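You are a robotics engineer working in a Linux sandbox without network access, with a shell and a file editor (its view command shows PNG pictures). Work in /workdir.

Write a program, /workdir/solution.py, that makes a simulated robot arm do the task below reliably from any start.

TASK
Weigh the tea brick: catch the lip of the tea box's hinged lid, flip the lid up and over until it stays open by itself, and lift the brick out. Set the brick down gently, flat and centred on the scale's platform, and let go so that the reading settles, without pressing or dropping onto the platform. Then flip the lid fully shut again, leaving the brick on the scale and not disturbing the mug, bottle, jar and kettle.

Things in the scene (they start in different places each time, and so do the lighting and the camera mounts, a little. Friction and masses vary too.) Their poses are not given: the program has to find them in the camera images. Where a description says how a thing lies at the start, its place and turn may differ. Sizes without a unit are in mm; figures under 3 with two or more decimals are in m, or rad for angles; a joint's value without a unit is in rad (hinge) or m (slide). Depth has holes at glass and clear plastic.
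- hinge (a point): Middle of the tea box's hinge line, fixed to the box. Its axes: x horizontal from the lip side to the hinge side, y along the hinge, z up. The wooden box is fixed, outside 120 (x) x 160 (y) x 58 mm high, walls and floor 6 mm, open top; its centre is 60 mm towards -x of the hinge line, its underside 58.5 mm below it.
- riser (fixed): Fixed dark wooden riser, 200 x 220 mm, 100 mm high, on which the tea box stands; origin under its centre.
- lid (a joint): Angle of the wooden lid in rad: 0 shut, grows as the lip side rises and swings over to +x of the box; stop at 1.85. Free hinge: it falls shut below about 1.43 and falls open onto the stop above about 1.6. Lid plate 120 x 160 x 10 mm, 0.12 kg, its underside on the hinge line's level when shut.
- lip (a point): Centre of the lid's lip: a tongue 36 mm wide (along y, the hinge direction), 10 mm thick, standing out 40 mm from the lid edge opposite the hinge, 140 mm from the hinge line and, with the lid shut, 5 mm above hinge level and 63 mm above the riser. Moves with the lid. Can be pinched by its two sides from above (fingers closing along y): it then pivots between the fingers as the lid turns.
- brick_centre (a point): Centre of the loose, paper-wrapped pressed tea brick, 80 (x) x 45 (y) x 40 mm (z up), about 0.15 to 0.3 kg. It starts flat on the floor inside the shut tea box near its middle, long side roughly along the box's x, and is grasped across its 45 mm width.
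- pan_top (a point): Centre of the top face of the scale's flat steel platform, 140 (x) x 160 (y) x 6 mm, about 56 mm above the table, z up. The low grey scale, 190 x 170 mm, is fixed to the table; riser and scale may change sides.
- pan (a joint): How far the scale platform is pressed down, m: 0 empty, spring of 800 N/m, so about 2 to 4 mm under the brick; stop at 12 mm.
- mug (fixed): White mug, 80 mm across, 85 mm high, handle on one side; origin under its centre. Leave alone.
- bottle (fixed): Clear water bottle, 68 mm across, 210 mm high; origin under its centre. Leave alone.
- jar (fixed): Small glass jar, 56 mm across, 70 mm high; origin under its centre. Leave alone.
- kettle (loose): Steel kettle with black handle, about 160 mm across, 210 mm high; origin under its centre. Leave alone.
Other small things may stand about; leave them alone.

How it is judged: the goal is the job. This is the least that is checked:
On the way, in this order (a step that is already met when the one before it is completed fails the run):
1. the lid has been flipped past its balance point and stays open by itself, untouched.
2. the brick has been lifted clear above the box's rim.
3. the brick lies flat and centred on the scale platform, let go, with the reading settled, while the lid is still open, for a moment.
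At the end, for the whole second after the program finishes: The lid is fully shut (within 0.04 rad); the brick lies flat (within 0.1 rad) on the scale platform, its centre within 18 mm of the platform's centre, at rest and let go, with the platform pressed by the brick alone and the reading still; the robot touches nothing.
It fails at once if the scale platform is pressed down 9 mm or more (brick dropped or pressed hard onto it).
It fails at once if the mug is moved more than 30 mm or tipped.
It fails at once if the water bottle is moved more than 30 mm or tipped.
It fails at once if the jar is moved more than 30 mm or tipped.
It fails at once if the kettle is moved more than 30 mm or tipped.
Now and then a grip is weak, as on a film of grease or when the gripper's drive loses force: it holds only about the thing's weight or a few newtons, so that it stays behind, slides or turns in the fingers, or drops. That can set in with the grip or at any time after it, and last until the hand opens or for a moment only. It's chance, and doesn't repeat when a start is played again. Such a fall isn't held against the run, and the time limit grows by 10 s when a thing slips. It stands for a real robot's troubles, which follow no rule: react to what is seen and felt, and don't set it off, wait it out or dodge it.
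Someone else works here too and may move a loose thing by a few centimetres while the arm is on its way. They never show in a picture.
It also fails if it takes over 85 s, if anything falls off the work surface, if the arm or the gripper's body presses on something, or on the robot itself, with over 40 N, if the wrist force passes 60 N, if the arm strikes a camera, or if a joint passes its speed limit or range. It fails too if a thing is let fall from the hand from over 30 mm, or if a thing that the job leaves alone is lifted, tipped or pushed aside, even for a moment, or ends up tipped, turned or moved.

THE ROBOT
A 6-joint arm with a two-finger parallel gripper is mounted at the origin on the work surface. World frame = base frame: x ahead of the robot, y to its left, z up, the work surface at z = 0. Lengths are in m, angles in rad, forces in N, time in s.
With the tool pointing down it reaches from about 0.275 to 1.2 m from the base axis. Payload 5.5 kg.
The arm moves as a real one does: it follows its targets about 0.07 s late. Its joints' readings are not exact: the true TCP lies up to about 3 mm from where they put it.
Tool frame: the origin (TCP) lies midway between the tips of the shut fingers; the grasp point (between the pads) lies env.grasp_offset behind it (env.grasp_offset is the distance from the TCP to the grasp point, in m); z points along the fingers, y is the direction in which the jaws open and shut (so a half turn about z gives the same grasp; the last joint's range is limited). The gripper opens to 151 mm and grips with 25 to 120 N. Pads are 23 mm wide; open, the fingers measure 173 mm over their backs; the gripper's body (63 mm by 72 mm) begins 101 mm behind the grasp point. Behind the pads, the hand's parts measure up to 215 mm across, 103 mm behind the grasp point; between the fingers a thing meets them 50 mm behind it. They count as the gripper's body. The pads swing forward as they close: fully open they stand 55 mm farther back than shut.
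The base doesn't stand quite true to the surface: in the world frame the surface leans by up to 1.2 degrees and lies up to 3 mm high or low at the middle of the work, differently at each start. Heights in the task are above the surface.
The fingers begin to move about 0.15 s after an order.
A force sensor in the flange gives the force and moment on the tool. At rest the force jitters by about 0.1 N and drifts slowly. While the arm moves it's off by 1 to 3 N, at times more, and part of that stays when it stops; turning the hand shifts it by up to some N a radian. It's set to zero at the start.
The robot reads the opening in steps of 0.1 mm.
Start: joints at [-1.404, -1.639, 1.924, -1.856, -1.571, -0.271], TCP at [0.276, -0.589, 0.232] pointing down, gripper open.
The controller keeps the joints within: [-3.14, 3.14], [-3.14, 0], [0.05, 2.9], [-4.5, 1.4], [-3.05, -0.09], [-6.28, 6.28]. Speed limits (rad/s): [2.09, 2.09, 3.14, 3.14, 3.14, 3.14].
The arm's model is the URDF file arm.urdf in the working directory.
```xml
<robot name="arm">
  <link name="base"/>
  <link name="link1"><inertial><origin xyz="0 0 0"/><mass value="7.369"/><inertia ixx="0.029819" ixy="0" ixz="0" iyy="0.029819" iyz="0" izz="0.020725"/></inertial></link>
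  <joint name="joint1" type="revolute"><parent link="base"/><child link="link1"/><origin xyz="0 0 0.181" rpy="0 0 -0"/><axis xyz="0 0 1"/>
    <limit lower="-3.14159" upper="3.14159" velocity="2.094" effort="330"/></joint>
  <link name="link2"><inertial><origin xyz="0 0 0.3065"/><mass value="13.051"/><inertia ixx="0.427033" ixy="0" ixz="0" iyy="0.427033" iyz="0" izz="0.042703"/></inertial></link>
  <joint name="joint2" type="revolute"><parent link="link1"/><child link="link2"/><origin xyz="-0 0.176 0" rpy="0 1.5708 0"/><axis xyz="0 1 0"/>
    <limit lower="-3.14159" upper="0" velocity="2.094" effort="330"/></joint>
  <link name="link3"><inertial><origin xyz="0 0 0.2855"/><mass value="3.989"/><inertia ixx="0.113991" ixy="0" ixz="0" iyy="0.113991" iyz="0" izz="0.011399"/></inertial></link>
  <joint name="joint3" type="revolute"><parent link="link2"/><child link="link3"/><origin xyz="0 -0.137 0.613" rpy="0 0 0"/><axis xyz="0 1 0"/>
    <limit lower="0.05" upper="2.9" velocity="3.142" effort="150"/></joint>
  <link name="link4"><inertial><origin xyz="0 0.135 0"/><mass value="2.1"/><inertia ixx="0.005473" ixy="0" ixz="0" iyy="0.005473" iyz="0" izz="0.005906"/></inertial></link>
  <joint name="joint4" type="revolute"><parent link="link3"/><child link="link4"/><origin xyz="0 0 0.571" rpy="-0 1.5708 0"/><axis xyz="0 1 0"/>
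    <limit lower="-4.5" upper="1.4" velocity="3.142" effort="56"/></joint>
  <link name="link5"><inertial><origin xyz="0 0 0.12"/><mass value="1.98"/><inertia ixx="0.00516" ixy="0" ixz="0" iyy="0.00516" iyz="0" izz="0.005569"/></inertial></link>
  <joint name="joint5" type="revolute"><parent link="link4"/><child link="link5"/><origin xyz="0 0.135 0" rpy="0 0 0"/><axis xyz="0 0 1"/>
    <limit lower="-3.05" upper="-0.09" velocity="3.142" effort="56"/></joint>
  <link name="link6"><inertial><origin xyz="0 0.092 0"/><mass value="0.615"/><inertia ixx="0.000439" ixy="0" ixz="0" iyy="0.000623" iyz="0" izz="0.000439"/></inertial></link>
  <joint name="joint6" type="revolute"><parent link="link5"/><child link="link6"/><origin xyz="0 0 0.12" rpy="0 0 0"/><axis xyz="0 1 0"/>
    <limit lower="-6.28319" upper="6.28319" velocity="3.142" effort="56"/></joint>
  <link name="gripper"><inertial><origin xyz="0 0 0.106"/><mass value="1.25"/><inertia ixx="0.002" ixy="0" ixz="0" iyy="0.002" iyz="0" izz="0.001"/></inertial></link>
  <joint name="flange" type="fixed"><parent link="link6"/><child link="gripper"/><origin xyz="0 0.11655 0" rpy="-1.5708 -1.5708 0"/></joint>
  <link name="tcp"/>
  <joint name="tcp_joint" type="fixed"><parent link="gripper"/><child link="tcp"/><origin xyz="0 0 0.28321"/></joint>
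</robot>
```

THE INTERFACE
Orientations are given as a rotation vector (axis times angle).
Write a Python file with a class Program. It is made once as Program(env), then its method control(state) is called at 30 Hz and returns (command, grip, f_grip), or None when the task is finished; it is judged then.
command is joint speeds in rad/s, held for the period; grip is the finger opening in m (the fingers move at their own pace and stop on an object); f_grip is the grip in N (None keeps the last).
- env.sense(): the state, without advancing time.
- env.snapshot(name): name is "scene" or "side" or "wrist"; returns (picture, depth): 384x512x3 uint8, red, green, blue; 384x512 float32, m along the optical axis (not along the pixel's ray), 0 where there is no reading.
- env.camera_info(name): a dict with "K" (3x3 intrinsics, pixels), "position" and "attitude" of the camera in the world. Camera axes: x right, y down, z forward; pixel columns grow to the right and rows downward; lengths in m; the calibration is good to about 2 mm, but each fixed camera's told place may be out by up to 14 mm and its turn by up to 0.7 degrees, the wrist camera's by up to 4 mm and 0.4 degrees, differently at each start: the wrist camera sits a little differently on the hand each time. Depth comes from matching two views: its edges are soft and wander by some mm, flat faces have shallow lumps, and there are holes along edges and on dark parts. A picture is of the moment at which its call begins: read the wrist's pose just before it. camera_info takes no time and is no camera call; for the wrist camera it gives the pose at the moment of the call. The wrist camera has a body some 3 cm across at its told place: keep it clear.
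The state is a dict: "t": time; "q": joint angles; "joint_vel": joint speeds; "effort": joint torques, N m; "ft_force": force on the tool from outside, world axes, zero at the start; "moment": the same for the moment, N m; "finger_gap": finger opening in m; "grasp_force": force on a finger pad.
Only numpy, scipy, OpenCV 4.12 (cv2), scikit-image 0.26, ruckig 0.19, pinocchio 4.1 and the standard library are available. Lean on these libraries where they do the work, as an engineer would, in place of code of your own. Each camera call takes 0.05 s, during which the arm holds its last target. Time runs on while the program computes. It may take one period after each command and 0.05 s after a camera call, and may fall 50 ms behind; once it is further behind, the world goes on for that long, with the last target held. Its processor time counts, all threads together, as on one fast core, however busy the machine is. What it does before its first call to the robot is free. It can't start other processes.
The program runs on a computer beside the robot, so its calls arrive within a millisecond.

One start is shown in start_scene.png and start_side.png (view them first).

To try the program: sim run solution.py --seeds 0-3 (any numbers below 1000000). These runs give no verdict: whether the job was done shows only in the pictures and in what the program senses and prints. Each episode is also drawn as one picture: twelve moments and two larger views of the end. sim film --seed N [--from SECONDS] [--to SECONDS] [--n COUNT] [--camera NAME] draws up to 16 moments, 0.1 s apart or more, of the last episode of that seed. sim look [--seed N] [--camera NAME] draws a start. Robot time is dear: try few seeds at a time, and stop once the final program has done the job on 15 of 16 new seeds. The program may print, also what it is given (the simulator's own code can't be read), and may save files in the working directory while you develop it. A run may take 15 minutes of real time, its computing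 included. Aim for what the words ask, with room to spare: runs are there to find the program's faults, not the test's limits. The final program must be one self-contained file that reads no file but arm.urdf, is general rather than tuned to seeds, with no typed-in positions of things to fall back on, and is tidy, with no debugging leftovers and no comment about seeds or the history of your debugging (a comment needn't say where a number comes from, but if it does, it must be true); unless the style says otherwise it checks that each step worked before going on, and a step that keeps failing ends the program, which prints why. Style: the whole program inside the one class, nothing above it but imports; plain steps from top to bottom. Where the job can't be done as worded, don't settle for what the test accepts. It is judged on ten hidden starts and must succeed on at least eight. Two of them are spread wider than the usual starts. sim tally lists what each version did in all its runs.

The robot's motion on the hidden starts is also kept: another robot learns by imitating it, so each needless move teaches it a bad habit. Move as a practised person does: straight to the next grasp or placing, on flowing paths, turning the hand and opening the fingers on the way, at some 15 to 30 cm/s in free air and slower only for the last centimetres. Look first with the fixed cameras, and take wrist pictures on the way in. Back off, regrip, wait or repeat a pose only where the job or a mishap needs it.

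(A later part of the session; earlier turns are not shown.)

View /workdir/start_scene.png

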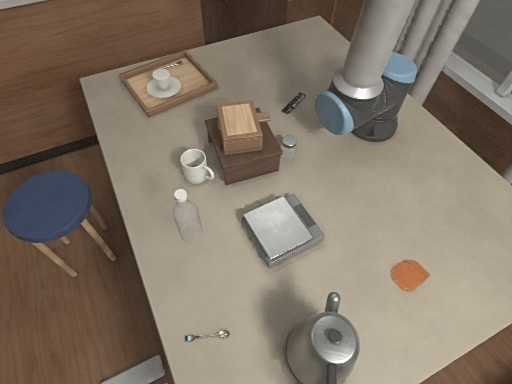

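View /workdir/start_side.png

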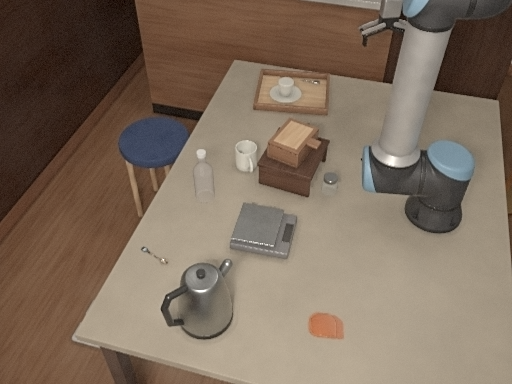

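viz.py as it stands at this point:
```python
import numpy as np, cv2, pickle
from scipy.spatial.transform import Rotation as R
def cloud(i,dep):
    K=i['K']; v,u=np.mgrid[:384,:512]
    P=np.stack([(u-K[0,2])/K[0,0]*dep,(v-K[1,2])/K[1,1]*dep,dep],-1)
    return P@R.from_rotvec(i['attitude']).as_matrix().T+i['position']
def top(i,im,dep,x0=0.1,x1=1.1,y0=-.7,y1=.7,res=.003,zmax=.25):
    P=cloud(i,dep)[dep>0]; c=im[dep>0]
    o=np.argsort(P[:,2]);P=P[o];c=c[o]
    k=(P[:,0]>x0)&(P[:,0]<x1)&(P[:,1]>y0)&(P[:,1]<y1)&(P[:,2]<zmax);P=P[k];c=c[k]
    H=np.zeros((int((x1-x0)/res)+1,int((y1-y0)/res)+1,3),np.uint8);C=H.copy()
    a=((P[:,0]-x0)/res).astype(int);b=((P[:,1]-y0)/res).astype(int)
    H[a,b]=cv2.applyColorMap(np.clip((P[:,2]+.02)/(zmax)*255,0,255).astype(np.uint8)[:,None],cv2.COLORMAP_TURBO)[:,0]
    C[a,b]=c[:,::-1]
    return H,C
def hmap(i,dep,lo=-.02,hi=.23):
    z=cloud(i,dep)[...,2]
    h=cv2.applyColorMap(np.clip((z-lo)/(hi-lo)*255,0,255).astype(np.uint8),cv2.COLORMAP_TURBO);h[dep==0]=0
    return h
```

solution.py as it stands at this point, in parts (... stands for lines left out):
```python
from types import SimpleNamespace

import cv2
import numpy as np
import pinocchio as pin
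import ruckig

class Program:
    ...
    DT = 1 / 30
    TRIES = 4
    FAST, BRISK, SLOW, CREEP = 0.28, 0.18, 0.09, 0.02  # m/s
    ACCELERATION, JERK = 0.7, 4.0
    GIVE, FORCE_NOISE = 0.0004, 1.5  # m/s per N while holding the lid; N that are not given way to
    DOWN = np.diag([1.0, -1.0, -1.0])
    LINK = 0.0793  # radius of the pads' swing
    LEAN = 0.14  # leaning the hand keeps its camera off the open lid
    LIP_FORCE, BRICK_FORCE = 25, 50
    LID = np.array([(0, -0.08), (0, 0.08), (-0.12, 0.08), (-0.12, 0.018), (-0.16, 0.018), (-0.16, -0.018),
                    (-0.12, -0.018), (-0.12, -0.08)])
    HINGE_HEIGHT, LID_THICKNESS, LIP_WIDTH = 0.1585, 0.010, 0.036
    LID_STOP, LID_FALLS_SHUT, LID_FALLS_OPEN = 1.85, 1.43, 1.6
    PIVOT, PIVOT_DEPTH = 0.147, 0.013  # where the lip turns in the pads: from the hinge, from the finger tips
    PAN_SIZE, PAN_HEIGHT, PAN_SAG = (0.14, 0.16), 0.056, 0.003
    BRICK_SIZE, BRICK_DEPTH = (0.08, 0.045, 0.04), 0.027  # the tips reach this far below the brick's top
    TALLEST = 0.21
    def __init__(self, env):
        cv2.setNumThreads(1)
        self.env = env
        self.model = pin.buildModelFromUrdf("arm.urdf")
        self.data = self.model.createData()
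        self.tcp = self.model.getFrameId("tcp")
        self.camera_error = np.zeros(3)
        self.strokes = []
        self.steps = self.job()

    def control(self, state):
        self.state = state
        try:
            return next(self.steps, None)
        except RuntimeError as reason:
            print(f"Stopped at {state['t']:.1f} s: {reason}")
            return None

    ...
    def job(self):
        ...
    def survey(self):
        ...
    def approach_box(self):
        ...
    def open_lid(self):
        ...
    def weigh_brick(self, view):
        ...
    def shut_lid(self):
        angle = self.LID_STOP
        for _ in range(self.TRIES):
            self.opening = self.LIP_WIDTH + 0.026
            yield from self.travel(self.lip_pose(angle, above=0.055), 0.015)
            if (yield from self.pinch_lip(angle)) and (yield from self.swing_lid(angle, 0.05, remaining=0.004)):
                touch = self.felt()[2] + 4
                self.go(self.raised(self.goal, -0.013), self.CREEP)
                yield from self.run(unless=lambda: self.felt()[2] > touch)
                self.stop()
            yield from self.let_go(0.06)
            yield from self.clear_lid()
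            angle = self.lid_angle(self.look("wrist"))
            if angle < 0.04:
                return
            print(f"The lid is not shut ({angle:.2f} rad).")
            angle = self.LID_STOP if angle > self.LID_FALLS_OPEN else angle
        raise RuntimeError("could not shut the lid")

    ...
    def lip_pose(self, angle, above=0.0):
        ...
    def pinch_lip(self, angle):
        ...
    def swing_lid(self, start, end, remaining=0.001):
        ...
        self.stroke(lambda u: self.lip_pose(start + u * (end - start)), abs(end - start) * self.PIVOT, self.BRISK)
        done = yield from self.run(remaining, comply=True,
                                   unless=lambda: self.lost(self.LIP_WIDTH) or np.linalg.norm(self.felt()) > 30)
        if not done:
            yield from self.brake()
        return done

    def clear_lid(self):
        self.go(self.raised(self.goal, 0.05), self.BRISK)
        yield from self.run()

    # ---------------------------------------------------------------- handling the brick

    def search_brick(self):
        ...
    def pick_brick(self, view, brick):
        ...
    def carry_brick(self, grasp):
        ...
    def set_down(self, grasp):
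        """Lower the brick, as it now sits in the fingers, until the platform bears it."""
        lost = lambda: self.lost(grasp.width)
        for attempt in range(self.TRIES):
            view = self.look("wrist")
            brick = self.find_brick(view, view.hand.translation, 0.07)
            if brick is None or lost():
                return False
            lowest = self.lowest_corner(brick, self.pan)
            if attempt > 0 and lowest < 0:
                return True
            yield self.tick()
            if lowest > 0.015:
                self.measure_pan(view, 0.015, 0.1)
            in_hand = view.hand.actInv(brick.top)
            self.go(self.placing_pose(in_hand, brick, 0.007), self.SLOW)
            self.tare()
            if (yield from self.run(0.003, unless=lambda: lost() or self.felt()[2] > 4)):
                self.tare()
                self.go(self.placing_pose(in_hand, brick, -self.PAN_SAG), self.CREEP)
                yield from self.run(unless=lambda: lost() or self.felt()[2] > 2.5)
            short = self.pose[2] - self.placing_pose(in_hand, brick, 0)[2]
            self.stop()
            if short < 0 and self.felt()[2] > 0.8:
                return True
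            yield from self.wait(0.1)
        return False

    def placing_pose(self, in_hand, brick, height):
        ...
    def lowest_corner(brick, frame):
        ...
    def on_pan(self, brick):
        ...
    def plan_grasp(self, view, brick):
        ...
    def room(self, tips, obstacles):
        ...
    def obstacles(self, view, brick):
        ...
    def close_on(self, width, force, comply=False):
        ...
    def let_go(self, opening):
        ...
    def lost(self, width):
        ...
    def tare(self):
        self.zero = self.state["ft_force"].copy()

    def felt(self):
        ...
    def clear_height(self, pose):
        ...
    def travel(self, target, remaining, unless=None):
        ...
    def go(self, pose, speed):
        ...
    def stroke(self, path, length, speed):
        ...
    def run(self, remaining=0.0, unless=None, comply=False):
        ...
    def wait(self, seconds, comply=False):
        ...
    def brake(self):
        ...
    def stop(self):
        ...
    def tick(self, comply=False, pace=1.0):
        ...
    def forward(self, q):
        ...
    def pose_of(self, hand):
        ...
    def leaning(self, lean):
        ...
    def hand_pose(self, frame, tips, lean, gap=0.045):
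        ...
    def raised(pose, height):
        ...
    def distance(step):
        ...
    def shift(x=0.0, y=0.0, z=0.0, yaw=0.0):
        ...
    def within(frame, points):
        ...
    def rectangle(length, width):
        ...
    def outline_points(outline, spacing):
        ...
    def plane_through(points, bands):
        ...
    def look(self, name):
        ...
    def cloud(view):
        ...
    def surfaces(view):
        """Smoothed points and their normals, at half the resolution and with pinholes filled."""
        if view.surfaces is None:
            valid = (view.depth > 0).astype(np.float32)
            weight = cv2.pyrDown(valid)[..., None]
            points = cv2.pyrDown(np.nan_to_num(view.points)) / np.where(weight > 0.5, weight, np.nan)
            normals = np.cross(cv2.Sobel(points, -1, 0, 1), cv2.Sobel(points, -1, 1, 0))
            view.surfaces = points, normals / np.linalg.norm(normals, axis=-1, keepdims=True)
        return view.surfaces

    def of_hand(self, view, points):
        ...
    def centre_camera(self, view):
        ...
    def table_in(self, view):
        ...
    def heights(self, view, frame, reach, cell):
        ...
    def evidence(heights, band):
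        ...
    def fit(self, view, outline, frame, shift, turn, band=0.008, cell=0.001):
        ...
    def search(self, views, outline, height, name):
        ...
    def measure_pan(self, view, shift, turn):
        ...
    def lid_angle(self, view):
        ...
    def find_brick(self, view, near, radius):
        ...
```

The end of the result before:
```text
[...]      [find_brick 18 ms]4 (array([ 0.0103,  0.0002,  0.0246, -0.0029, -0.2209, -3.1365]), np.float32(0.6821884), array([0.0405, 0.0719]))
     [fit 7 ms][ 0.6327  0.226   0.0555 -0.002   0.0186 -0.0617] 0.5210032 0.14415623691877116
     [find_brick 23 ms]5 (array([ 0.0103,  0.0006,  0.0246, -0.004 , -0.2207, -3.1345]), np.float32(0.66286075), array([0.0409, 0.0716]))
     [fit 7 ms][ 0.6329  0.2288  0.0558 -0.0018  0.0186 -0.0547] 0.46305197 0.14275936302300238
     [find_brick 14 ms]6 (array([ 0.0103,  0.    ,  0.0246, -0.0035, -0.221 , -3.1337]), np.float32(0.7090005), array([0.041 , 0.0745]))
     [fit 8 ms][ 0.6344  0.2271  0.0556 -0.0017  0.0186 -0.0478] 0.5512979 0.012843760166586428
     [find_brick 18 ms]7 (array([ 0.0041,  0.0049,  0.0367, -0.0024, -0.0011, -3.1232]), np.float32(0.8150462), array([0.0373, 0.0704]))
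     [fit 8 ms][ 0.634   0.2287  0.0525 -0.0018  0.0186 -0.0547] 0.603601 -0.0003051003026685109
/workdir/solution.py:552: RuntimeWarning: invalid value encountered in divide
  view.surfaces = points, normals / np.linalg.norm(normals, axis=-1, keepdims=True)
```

```bash
cd /workdir; sed -i 's|normals / np.linalg.norm(normals, axis=-1, keepdims=True)|normals / (np.linalg.norm(normals, axis=-1, keepdims=True) + 1e-12)|' solution.py
cat >> tail_log.py <<'E'
    def on_pan(s,b):
        t=s.pan.actInv(b.top); print('  on pan',np.round(t.translation*1e3,1),'tilt %.3f'%np.arccos(min(1,t.rotation[2,2]))); return super().on_pan(b)
    def lid_angle(s,v):
        a=super().lid_angle(v); print('  t %.1f lid %.3f'%(s.state['t'],a)); return a
    def plan_grasp(s,v,b):
        t=s.hinge.actInv(b.top); print('  t %.1f brick'%s.state['t'],np.round(t.translation*1e3,1),np.round(pin.rpy.matrixToRpy(t.rotation),2),'%.2f'%b.score,np.round(b.sides,3)); return super().plan_grasp(v,b)
    def survey(s):
        super().survey(); f=lambda M:np.round(np.r_[M.translation[:2],pin.rpy.matrixToRpy(M.rotation)[2]],3); print('  box',f(s.hinge),'pan',f(s.pan))
E
cat solution.py tail_log.py > dev.py; sim run dev.py --seeds 2-5;python3 plot.py $(ls -t data/run_* | tail -3| head -1)
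```

View /workdir/m.png

```text
seed 2: ran (20.58 s)
  peaks (forces smoothed over 0.04 s; joint_speed as a share of its limit): {'wrist_N': 12.76, 'joint_speed': 0.32}
  printed:
    data/run_5100708974.pkl
      box [ 0.669  0.177 -0.147] pan [ 0.576 -0.091 -0.271]
      t 7.2 lid 1.858
      t 7.2 brick [-56.1  -2.1 -12.4] [-0.   -0.   -3.02] 0.82 [0.037 0.075]
      t 7.8 brick [-56.3  -2.3 -13.2] [ 0.   -0.   -3.01] 0.84 [0.038 0.072]
      on pan [-1.  -0.  36.3] tilt 0.004
      t 19.2 lid 0.000
    The brick is on the scale and the lid is shut.
seed 3: ran (20.48 s)
  peaks (forces smoothed over 0.04 s; joint_speed as a share of its limit): {'wrist_N': 16.43, 'joint_speed': 0.27}
  printed:
    data/run_5100609953.pkl
      box [ 0.628 -0.264 -0.07 ] pan [ 0.576  0.22  -0.224]
      t 5.8 lid 1.852
      t 5.8 brick [-59.1   7.2 -12.5] [ 0.   -0.    3.07] 0.85 [0.037 0.074]
      t 6.4 brick [-58.3   6.6 -12.9] [-0.   -0.    3.06] 0.86 [0.039 0.073]
      on pan [-0.1 -0.5 36.6] tilt 0.003
      t 19.1 lid -0.001
    The brick is on the scale and the lid is shut.
seed 4: ran (21.35 s)
  peaks (forces smoothed over 0.04 s; joint_speed as a share of its limit): {'wrist_N': 22.78, 'joint_speed': 0.34}
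  printed:
    data/run_5100769745.pkl
      box [ 0.606  0.14  -0.167] pan [ 0.521 -0.286 -0.194]
      t 7.1 lid 1.856
      t 7.1 brick [-55.   14.3 -12.2] [ 0. -0. -3.] 0.85 [0.037 0.072]
      t 7.7 brick [-55.4  14.4 -12.5] [-0.  0. -3.] 0.84 [0.038 0.073]
      on pan [-0.6  1.  37.2] tilt 0.002
      t 20.0 lid 0.002
    The brick is on the scale and the lid is shut.
seed 5: ran (19.58 s)
  peaks (forces smoothed over 0.04 s; joint_speed as a share of its limit): {'wrist_N': 36.96, 'joint_speed': 0.25}
  printed:
    data/run_5100652982.pkl
      box [ 0.668 -0.194 -0.017] pan [ 0.512  0.091 -0.244]
      t 6.0 lid 1.860
      t 6.0 brick [-53.8  12.5 -12.2] [-0.   -0.    3.12] 0.81 [0.037 0.072]
      t 6.6 brick [-53.2  12.6 -12.7] [ 0.   -0.    3.11] 0.83 [0.037 0.072]
      on pan [ 0.4  0.3 37.2] tilt 0.002
      t 18.2 lid -0.002
    The brick is on the scale and the lid is shut.
seed 2 drawn, picture: /workdir/pics/film_16_2.png
seed 3 drawn, picture: /workdir/pics/film_16_3.png
seed 4 drawn, picture: /workdir/pics/film_16_4.png
seed 5 drawn, picture: /workdir/pics/film_16_5.png
4 run
```

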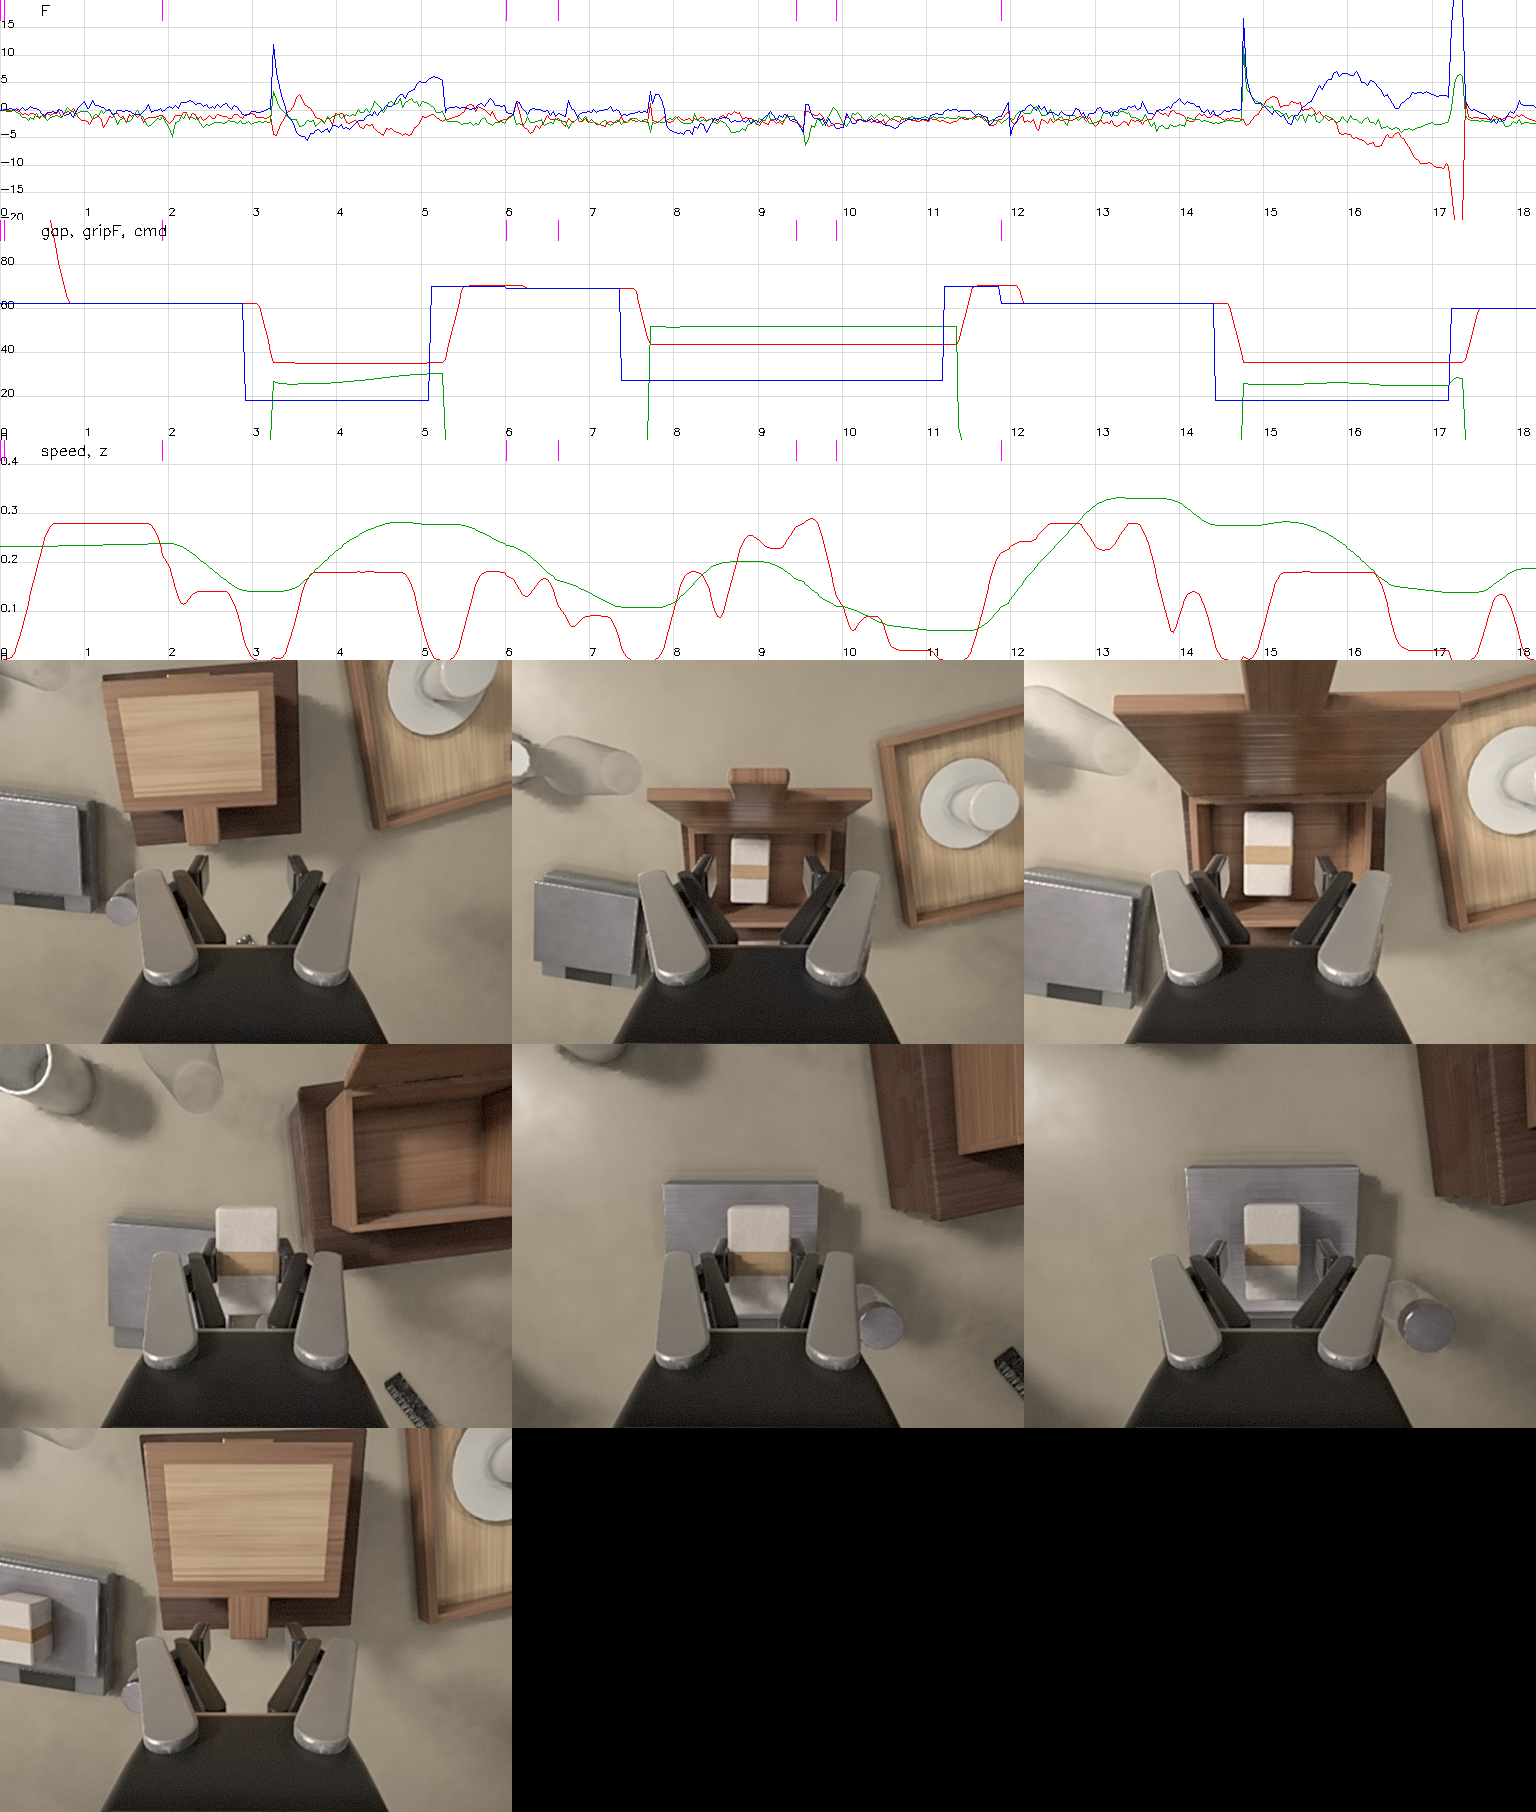

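```bash
cd /workdir; cat > t6.py <<'E'
from viz import *
import glob,sys,os
np.set_printoptions(precision=1,suppress=True,linewidth=250)
for fn in sorted(glob.glob('data/run_*'),key=os.path.getmtime)[-4:]:
    log,pics=pickle.load(open(fn,'rb'))
    g=np.array([l[0]['grasp_force'] for l in log]);k=np.flatnonzero(g>45)[-1]
    L=log[k-40:k+12:2];print(fn)
    print(np.array([l[0]['ft_force'][2] for l in L]));print(np.array([1e3*(l[1][2]-log[k][1][2]) for l in L]))
E
python3 t6.py
```

View /workdir/pics/film_16_4.png

```text
data/run_5100652982.pkl
[-3.2 -1.6 -2.4 -1.7 -2.2 -1.5 -2.2 -2.6 -2.8 -3.3 -2.6 -1.9 -1.8 -1.5 -1.7 -1.9 -0.8 -0.9 -0.3 -0.1  0.1 -0.  -0.1 -0.4 -0.6 -1.2]
[48.8 45.6 42.1 37.2 31.5 25.5 19.6 14.4 11.2  9.5  8.1  6.7  5.4  4.1  2.7  1.4  0.3  0.   0.   0.   0.   0.   0.2  1.6  5.3 12.1]
data/run_5100609953.pkl
[-4.  -3.2 -2.9 -2.9 -3.6 -3.6 -3.3 -3.5 -3.5 -4.4 -3.4 -3.4 -3.1 -3.3 -3.7 -2.7 -2.  -1.7 -0.9 -0.7 -0.8 -0.5 -0.6 -0.8 -1.7 -2.3]
[47.4 45.2 42.1 37.2 31.4 25.4 19.5 14.4 11.2  9.5  8.1  6.7  5.4  4.1  2.7  1.4  0.3  0.   0.   0.   0.   0.   0.2  1.6  5.3 12.1]
data/run_5100708974.pkl
[-3.3 -1.1 -1.7 -1.6 -2.3 -1.4 -2.2 -2.  -3.1 -3.5 -2.6 -1.8 -2.1 -1.4 -2.1 -2.3 -2.  -0.8 -0.5 -0.3 -0.1  0.4  0.3  0.3 -0.1 -1. ]
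[53.6 48.7 44.7 40.1 34.6 28.6 22.6 16.9 12.6 10.3  8.8  7.4  6.1  4.7  3.4  2.1  0.8  0.   0.   0.   0.   0.   0.2  1.6  5.3 12.1]
data/run_5100769745.pkl
[-3.  -2.9 -2.2 -2.5 -1.9 -1.3 -1.  -1.3 -1.6 -2.1 -3.1 -2.5 -2.5 -1.6 -0.9 -2.1 -2.1 -1.3  0.1  0.4  0.8  0.9  0.8  0.7  0.  -1.4]
[51.9 48.6 46.  43.3 39.2 33.8 27.8 21.8 16.2 12.   9.9  8.5  7.1  5.8  4.5  3.1  1.8  0.5  0.   0.   0.   0.   0.2  1.6  5.3 12.1]
```

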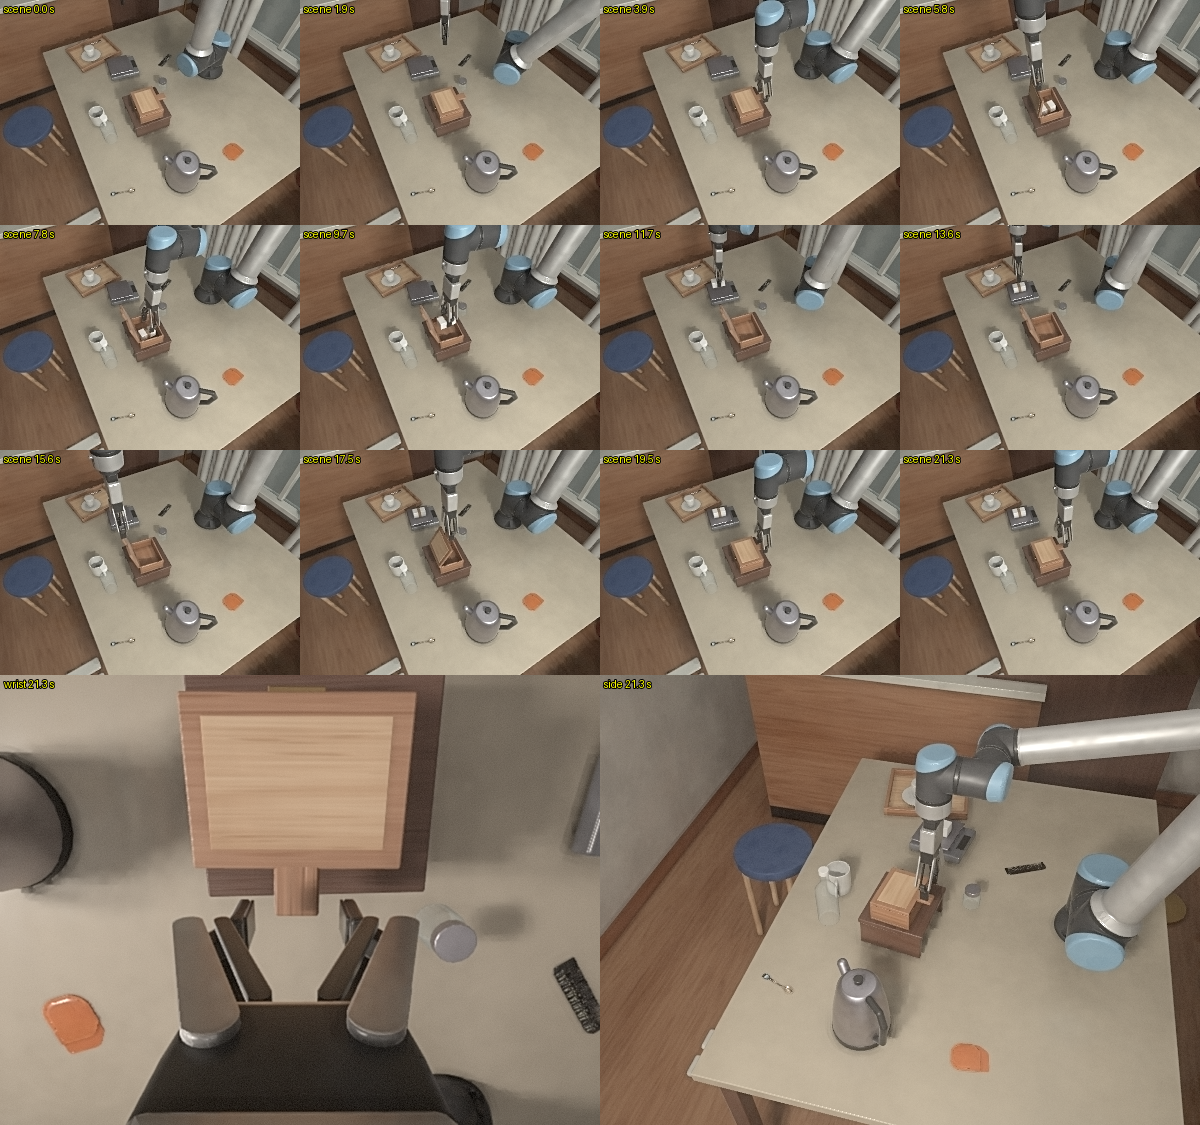

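```bash
cd /workdir; python3 - <<'E'
s=open('solution.py').read()
def rep(a,b):
    global s
    assert s.count(a)==1,a
    s=s.replace(a,b)
rep('from types','from collections import deque\nfrom types')
rep('''        self.strokes = []
        self.steps''','''        self.strokes = []
        self.recent_forces = deque(maxlen=9)
        self.steps''')
rep('''        self.state = state
''','''        self.state = state
        self.recent_forces.append(state["ft_force"].copy())
''')
rep('self.zero = self.state["ft_force"].copy()','self.zero = np.median(self.recent_forces, axis=0)')
rep('''                touch = self.felt()[2] + 4
                self.go(self.raised(self.goal, -0.013), self.CREEP)
                yield from self.run(unless=lambda: self.felt()[2] > touch)
                self.stop()
''','''                yield from self.land_lid()
''')
rep('''    def clear_lid(self):''','''    def land_lid(self):
        """Lower the nearly shut lid until the rim is felt, and take the pressure off it."""
        touch = max(self.felt()[2], 0) + 4
        self.go(self.raised(self.goal, -0.014), self.CREEP)
        if not (yield from self.run(comply=True, unless=lambda: self.felt()[2] > touch)):
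            self.pose = self.pose_of(self.forward(self.state["q"]))
            self.stop()

    def clear_lid(self):''')
rep('self.swing_lid(angle, 0.05, remaining=0.004)','self.swing_lid(angle, 0.045, remaining=0.002)')
rep('self.felt()[2] > 2.5','self.felt()[2] > 3')
open('solution.py','w').write(s)
E
cat solution.py tail_log.py > dev.py; sim run dev.py --seeds 5-16 | grep -v drawn
```

```text
seed 5: ran (19.62 s)
  peaks (forces smoothed over 0.04 s; joint_speed as a share of its limit): {'wrist_N': 22.31, 'joint_speed': 0.25}
  printed:
    data/run_5161420267.pkl
      box [ 0.668 -0.194 -0.017] pan [ 0.512  0.091 -0.244]
      t 6.0 lid 1.859
      t 6.0 brick [-53.8  12.6 -12.2] [-0.   -0.    3.13] 0.81 [0.036 0.074]
      t 6.6 brick [-53.1  12.7 -12.7] [ 0.   -0.    3.11] 0.83 [0.037 0.072]
      on pan [ 0.4  0.3 37.2] tilt 0.002
      t 18.3 lid -0.002
    The brick is on the scale and the lid is shut.
seed 6: ran (20.52 s)
  peaks (forces smoothed over 0.04 s; joint_speed as a share of its limit): {'wrist_N': 11.15, 'joint_speed': 0.3}
  printed:
    data/run_5161796884.pkl
      box [ 0.693  0.13  -0.254] pan [ 0.669 -0.082 -0.097]
      t 7.2 lid 1.852
      t 7.2 brick [-53.6  10.  -12.2] [-0.   -0.    2.98] 0.77 [0.038 0.074]
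      t 7.8 brick [-53.7  10.  -12.8] [0.01 0.   3.  ] 0.84 [0.038 0.071]
      on pan [-1.  -0.1 36.4] tilt 0.001
      t 19.2 lid -0.002
    The brick is on the scale and the lid is shut.
seed 7: ran (21.12 s)
  peaks (forces smoothed over 0.04 s; joint_speed as a share of its limit): {'wrist_N': 11.7, 'joint_speed': 0.32}
  printed:
    data/run_5161670498.pkl
      box [ 0.485 -0.226 -0.237] pan [0.551 0.321 0.214]
      t 5.8 lid 1.859
      t 5.8 brick [-58.3  -0.6 -11.9] [ 0.   -0.   -2.99] 0.84 [0.037 0.073]
      t 6.4 brick [-58.6  -0.7 -12.8] [ 0. -0. -3.] 0.82 [0.038 0.07 ]
      on pan [-0.1  0.  37.7] tilt 0.005
      t 19.8 lid -0.003
    The brick is on the scale and the lid is shut.
seed 8: ran (22.32 s)
  peaks (forces smoothed over 0.04 s; joint_speed as a share of its limit): {'wrist_N': 22.84, 'joint_speed': 0.45}
  printed:
    data/run_5161949453.pkl
      box [0.497 0.323 0.   ] pan [ 0.586 -0.149 -0.057]
      t 7.5 lid 1.851
      t 7.5 brick [-63.   10.2 -12.5] [0.01 0.   3.07] 0.87 [0.037 0.073]
      t 8.2 brick [-62.5   9.8 -12.4] [0.   0.   3.07] 0.89 [0.039 0.073]
      on pan [-0.5  0.5 37.9] tilt 0.004
      t 21.0 lid 0.007
    The brick is on the scale and the lid is shut.
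seed 9: ran (22.98 s)
  peaks (forces smoothed over 0.04 s; joint_speed as a share of its limit): {'wrist_N': 23.79, 'joint_speed': 0.25}
  printed:
    data/run_5178195886.pkl
      box [ 0.534 -0.189 -0.177] pan [0.634 0.093 0.234]
      t 5.9 lid 1.853
      t 5.9 brick [-55.7  13.9 -13.2] [0.   0.   3.08] 0.85 [0.036 0.073]
      t 6.5 brick [-55.7  14.3 -13. ] [ 0.   -0.    3.08] 0.87 [0.037 0.073]
    The brick is not in the hand as it should be.
      t 9.4 brick [-57.   13.8 -13.2] [0.   0.   3.09] 0.84 [0.036 0.071]
      t 10.1 brick [-56.8  13.6 -13.1] [0.   0.   3.08] 0.88 [0.039 0.073]
      on pan [-0.3  0.2 37.1] tilt 0.002
      t 21.6 lid 0.002
    The brick is on the scale and the lid is shut.
seed 10: ran (22.98 s)
  peaks (forces smoothed over 0.04 s; joint_speed as a share of its limit): {'wrist_N': 10.42, 'joint_speed': 0.33}
  printed:
    data/run_5181444911.pkl
      box [ 0.671  0.281 -0.057] pan [ 0.516 -0.282  0.204]
      t 7.5 lid 1.857
      t 7.5 brick [-55.4   9.3 -12.9] [0.01 0.   3.03] 0.88 [0.037 0.073]
      t 8.2 brick [-55.7  10.1 -13.3] [-0.    0.    3.02] 0.87 [0.039 0.073]
      on pan [-0.6  0.2 37.3] tilt 0.003
      t 21.6 lid 0.000
    The brick is on the scale and the lid is shut.
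seed 11: ran (22.88 s)
  peaks (forces smoothed over 0.04 s; joint_speed as a share of its limit): {'wrist_N': 10.72, 'joint_speed': 0.38}
  printed:
    data/run_5182691381.pkl
      box [ 0.571  0.281 -0.037] pan [ 0.499 -0.291 -0.194]
      t 7.5 lid 1.854
      t 7.5 brick [-61.3  -9.8 -12.2] [ 0.    0.01 -3.1 ] 0.86 [0.037 0.073]
      t 8.1 brick [-61.   -9.8 -12.7] [ 0.    0.   -3.09] 0.86 [0.038 0.071]
      on pan [-1.3 -0.8 36.5] tilt 0.002
      t 21.5 lid 0.006
    The brick is on the scale and the lid is shut.
seed 12: ran (20.48 s)
  peaks (forces smoothed over 0.04 s; joint_speed as a share of its limit): {'wrist_N': 12.83, 'joint_speed': 0.25}
  printed:
    data/run_5186022495.pkl
      box [ 0.701 -0.184 -0.184] pan [ 0.594  0.23  -0.244]
      t 6.1 lid 1.854
      t 6.1 brick [-62.2  -1.4 -12.2] [-0.01 -0.    3.12] 0.88 [0.038 0.073]
      t 6.7 brick [-61.9  -2.1 -12.8] [-0.   -0.    3.12] 0.86 [0.038 0.071]
      on pan [-0.4 -0.1 37.5] tilt 0.003
      t 19.1 lid -0.002
    The brick is on the scale and the lid is shut.
seed 13: ran (20.22 s)
  peaks (forces smoothed over 0.04 s; joint_speed as a share of its limit): {'wrist_N': 26.14, 'joint_speed': 0.29}
  printed:
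    data/run_5204418310.pkl
      box [ 0.564 -0.123 -0.264] pan [ 0.475  0.243 -0.321]
      t 6.2 lid 1.849
      t 6.2 brick [-61.4   9.  -12.9] [ 0.    0.   -3.13] 0.83 [0.036 0.073]
      t 6.8 brick [-60.5   9.3 -12.8] [ 0.   -0.   -3.14] 0.88 [0.039 0.072]
      on pan [ 0.2  0.2 37.4] tilt 0.002
      t 18.9 lid 0.004
    The brick is on the scale and the lid is shut.
seed 14: ran (19.95 s)
  peaks (forces smoothed over 0.04 s; joint_speed as a share of its limit): {'wrist_N': 11.63, 'joint_speed': 0.26}
  printed:
    data/run_5204389037.pkl
      box [ 0.685 -0.091  0.164] pan [0.498 0.121 0.137]
      t 6.2 lid 1.852
      t 6.2 brick [-56.2  -3.  -13. ] [ 0.    0.   -0.07] 0.84 [0.073 0.037]
      t 6.9 brick [-56.7  -3.3 -13.4] [ 0.    0.   -0.07] 0.86 [0.072 0.037]
      on pan [-0.9  0.6 36.7] tilt 0.001
      t 18.6 lid 0.000
    The brick is on the scale and the lid is shut.
seed 15: ran (20.92 s)
  peaks (forces smoothed over 0.04 s; joint_speed as a share of its limit): {'wrist_N': 20.46, 'joint_speed': 0.37}
  printed:
    data/run_5204934870.pkl
      box [ 0.573  0.217 -0.117] pan [ 0.531 -0.106 -0.107]
      t 7.3 lid 1.848
      t 7.3 brick [-55.8 -13.9 -12.2] [0.  0.  3.1] 0.86 [0.039 0.073]
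      t 7.9 brick [-54.1 -14.4 -12.1] [0.   0.   3.11] 0.88 [0.038 0.072]
      on pan [-0.5  0.4 38.3] tilt 0.001
      t 19.6 lid 0.005
    The brick is on the scale and the lid is shut.
seed 16: ran (22.52 s)
  peaks (forces smoothed over 0.04 s; joint_speed as a share of its limit): {'wrist_N': 14.9, 'joint_speed': 0.25}
  printed:
    data/run_5217129354.pkl
      box [ 0.664 -0.222 -0.187] pan [0.636 0.25  0.234]
      t 5.9 lid 1.852
      t 5.9 brick [-56.6  14.2 -12.4] [-0.  -0.  -3.1] 0.84 [0.036 0.07 ]
      t 6.5 brick [-57.3  14.1 -12.7] [-0.    0.   -3.08] 0.87 [0.039 0.072]
      on pan [-1.1 -0.1 36.7] tilt 0.002
      t 21.2 lid 0.002
    The brick is on the scale and the lid is shut.
12 run
```

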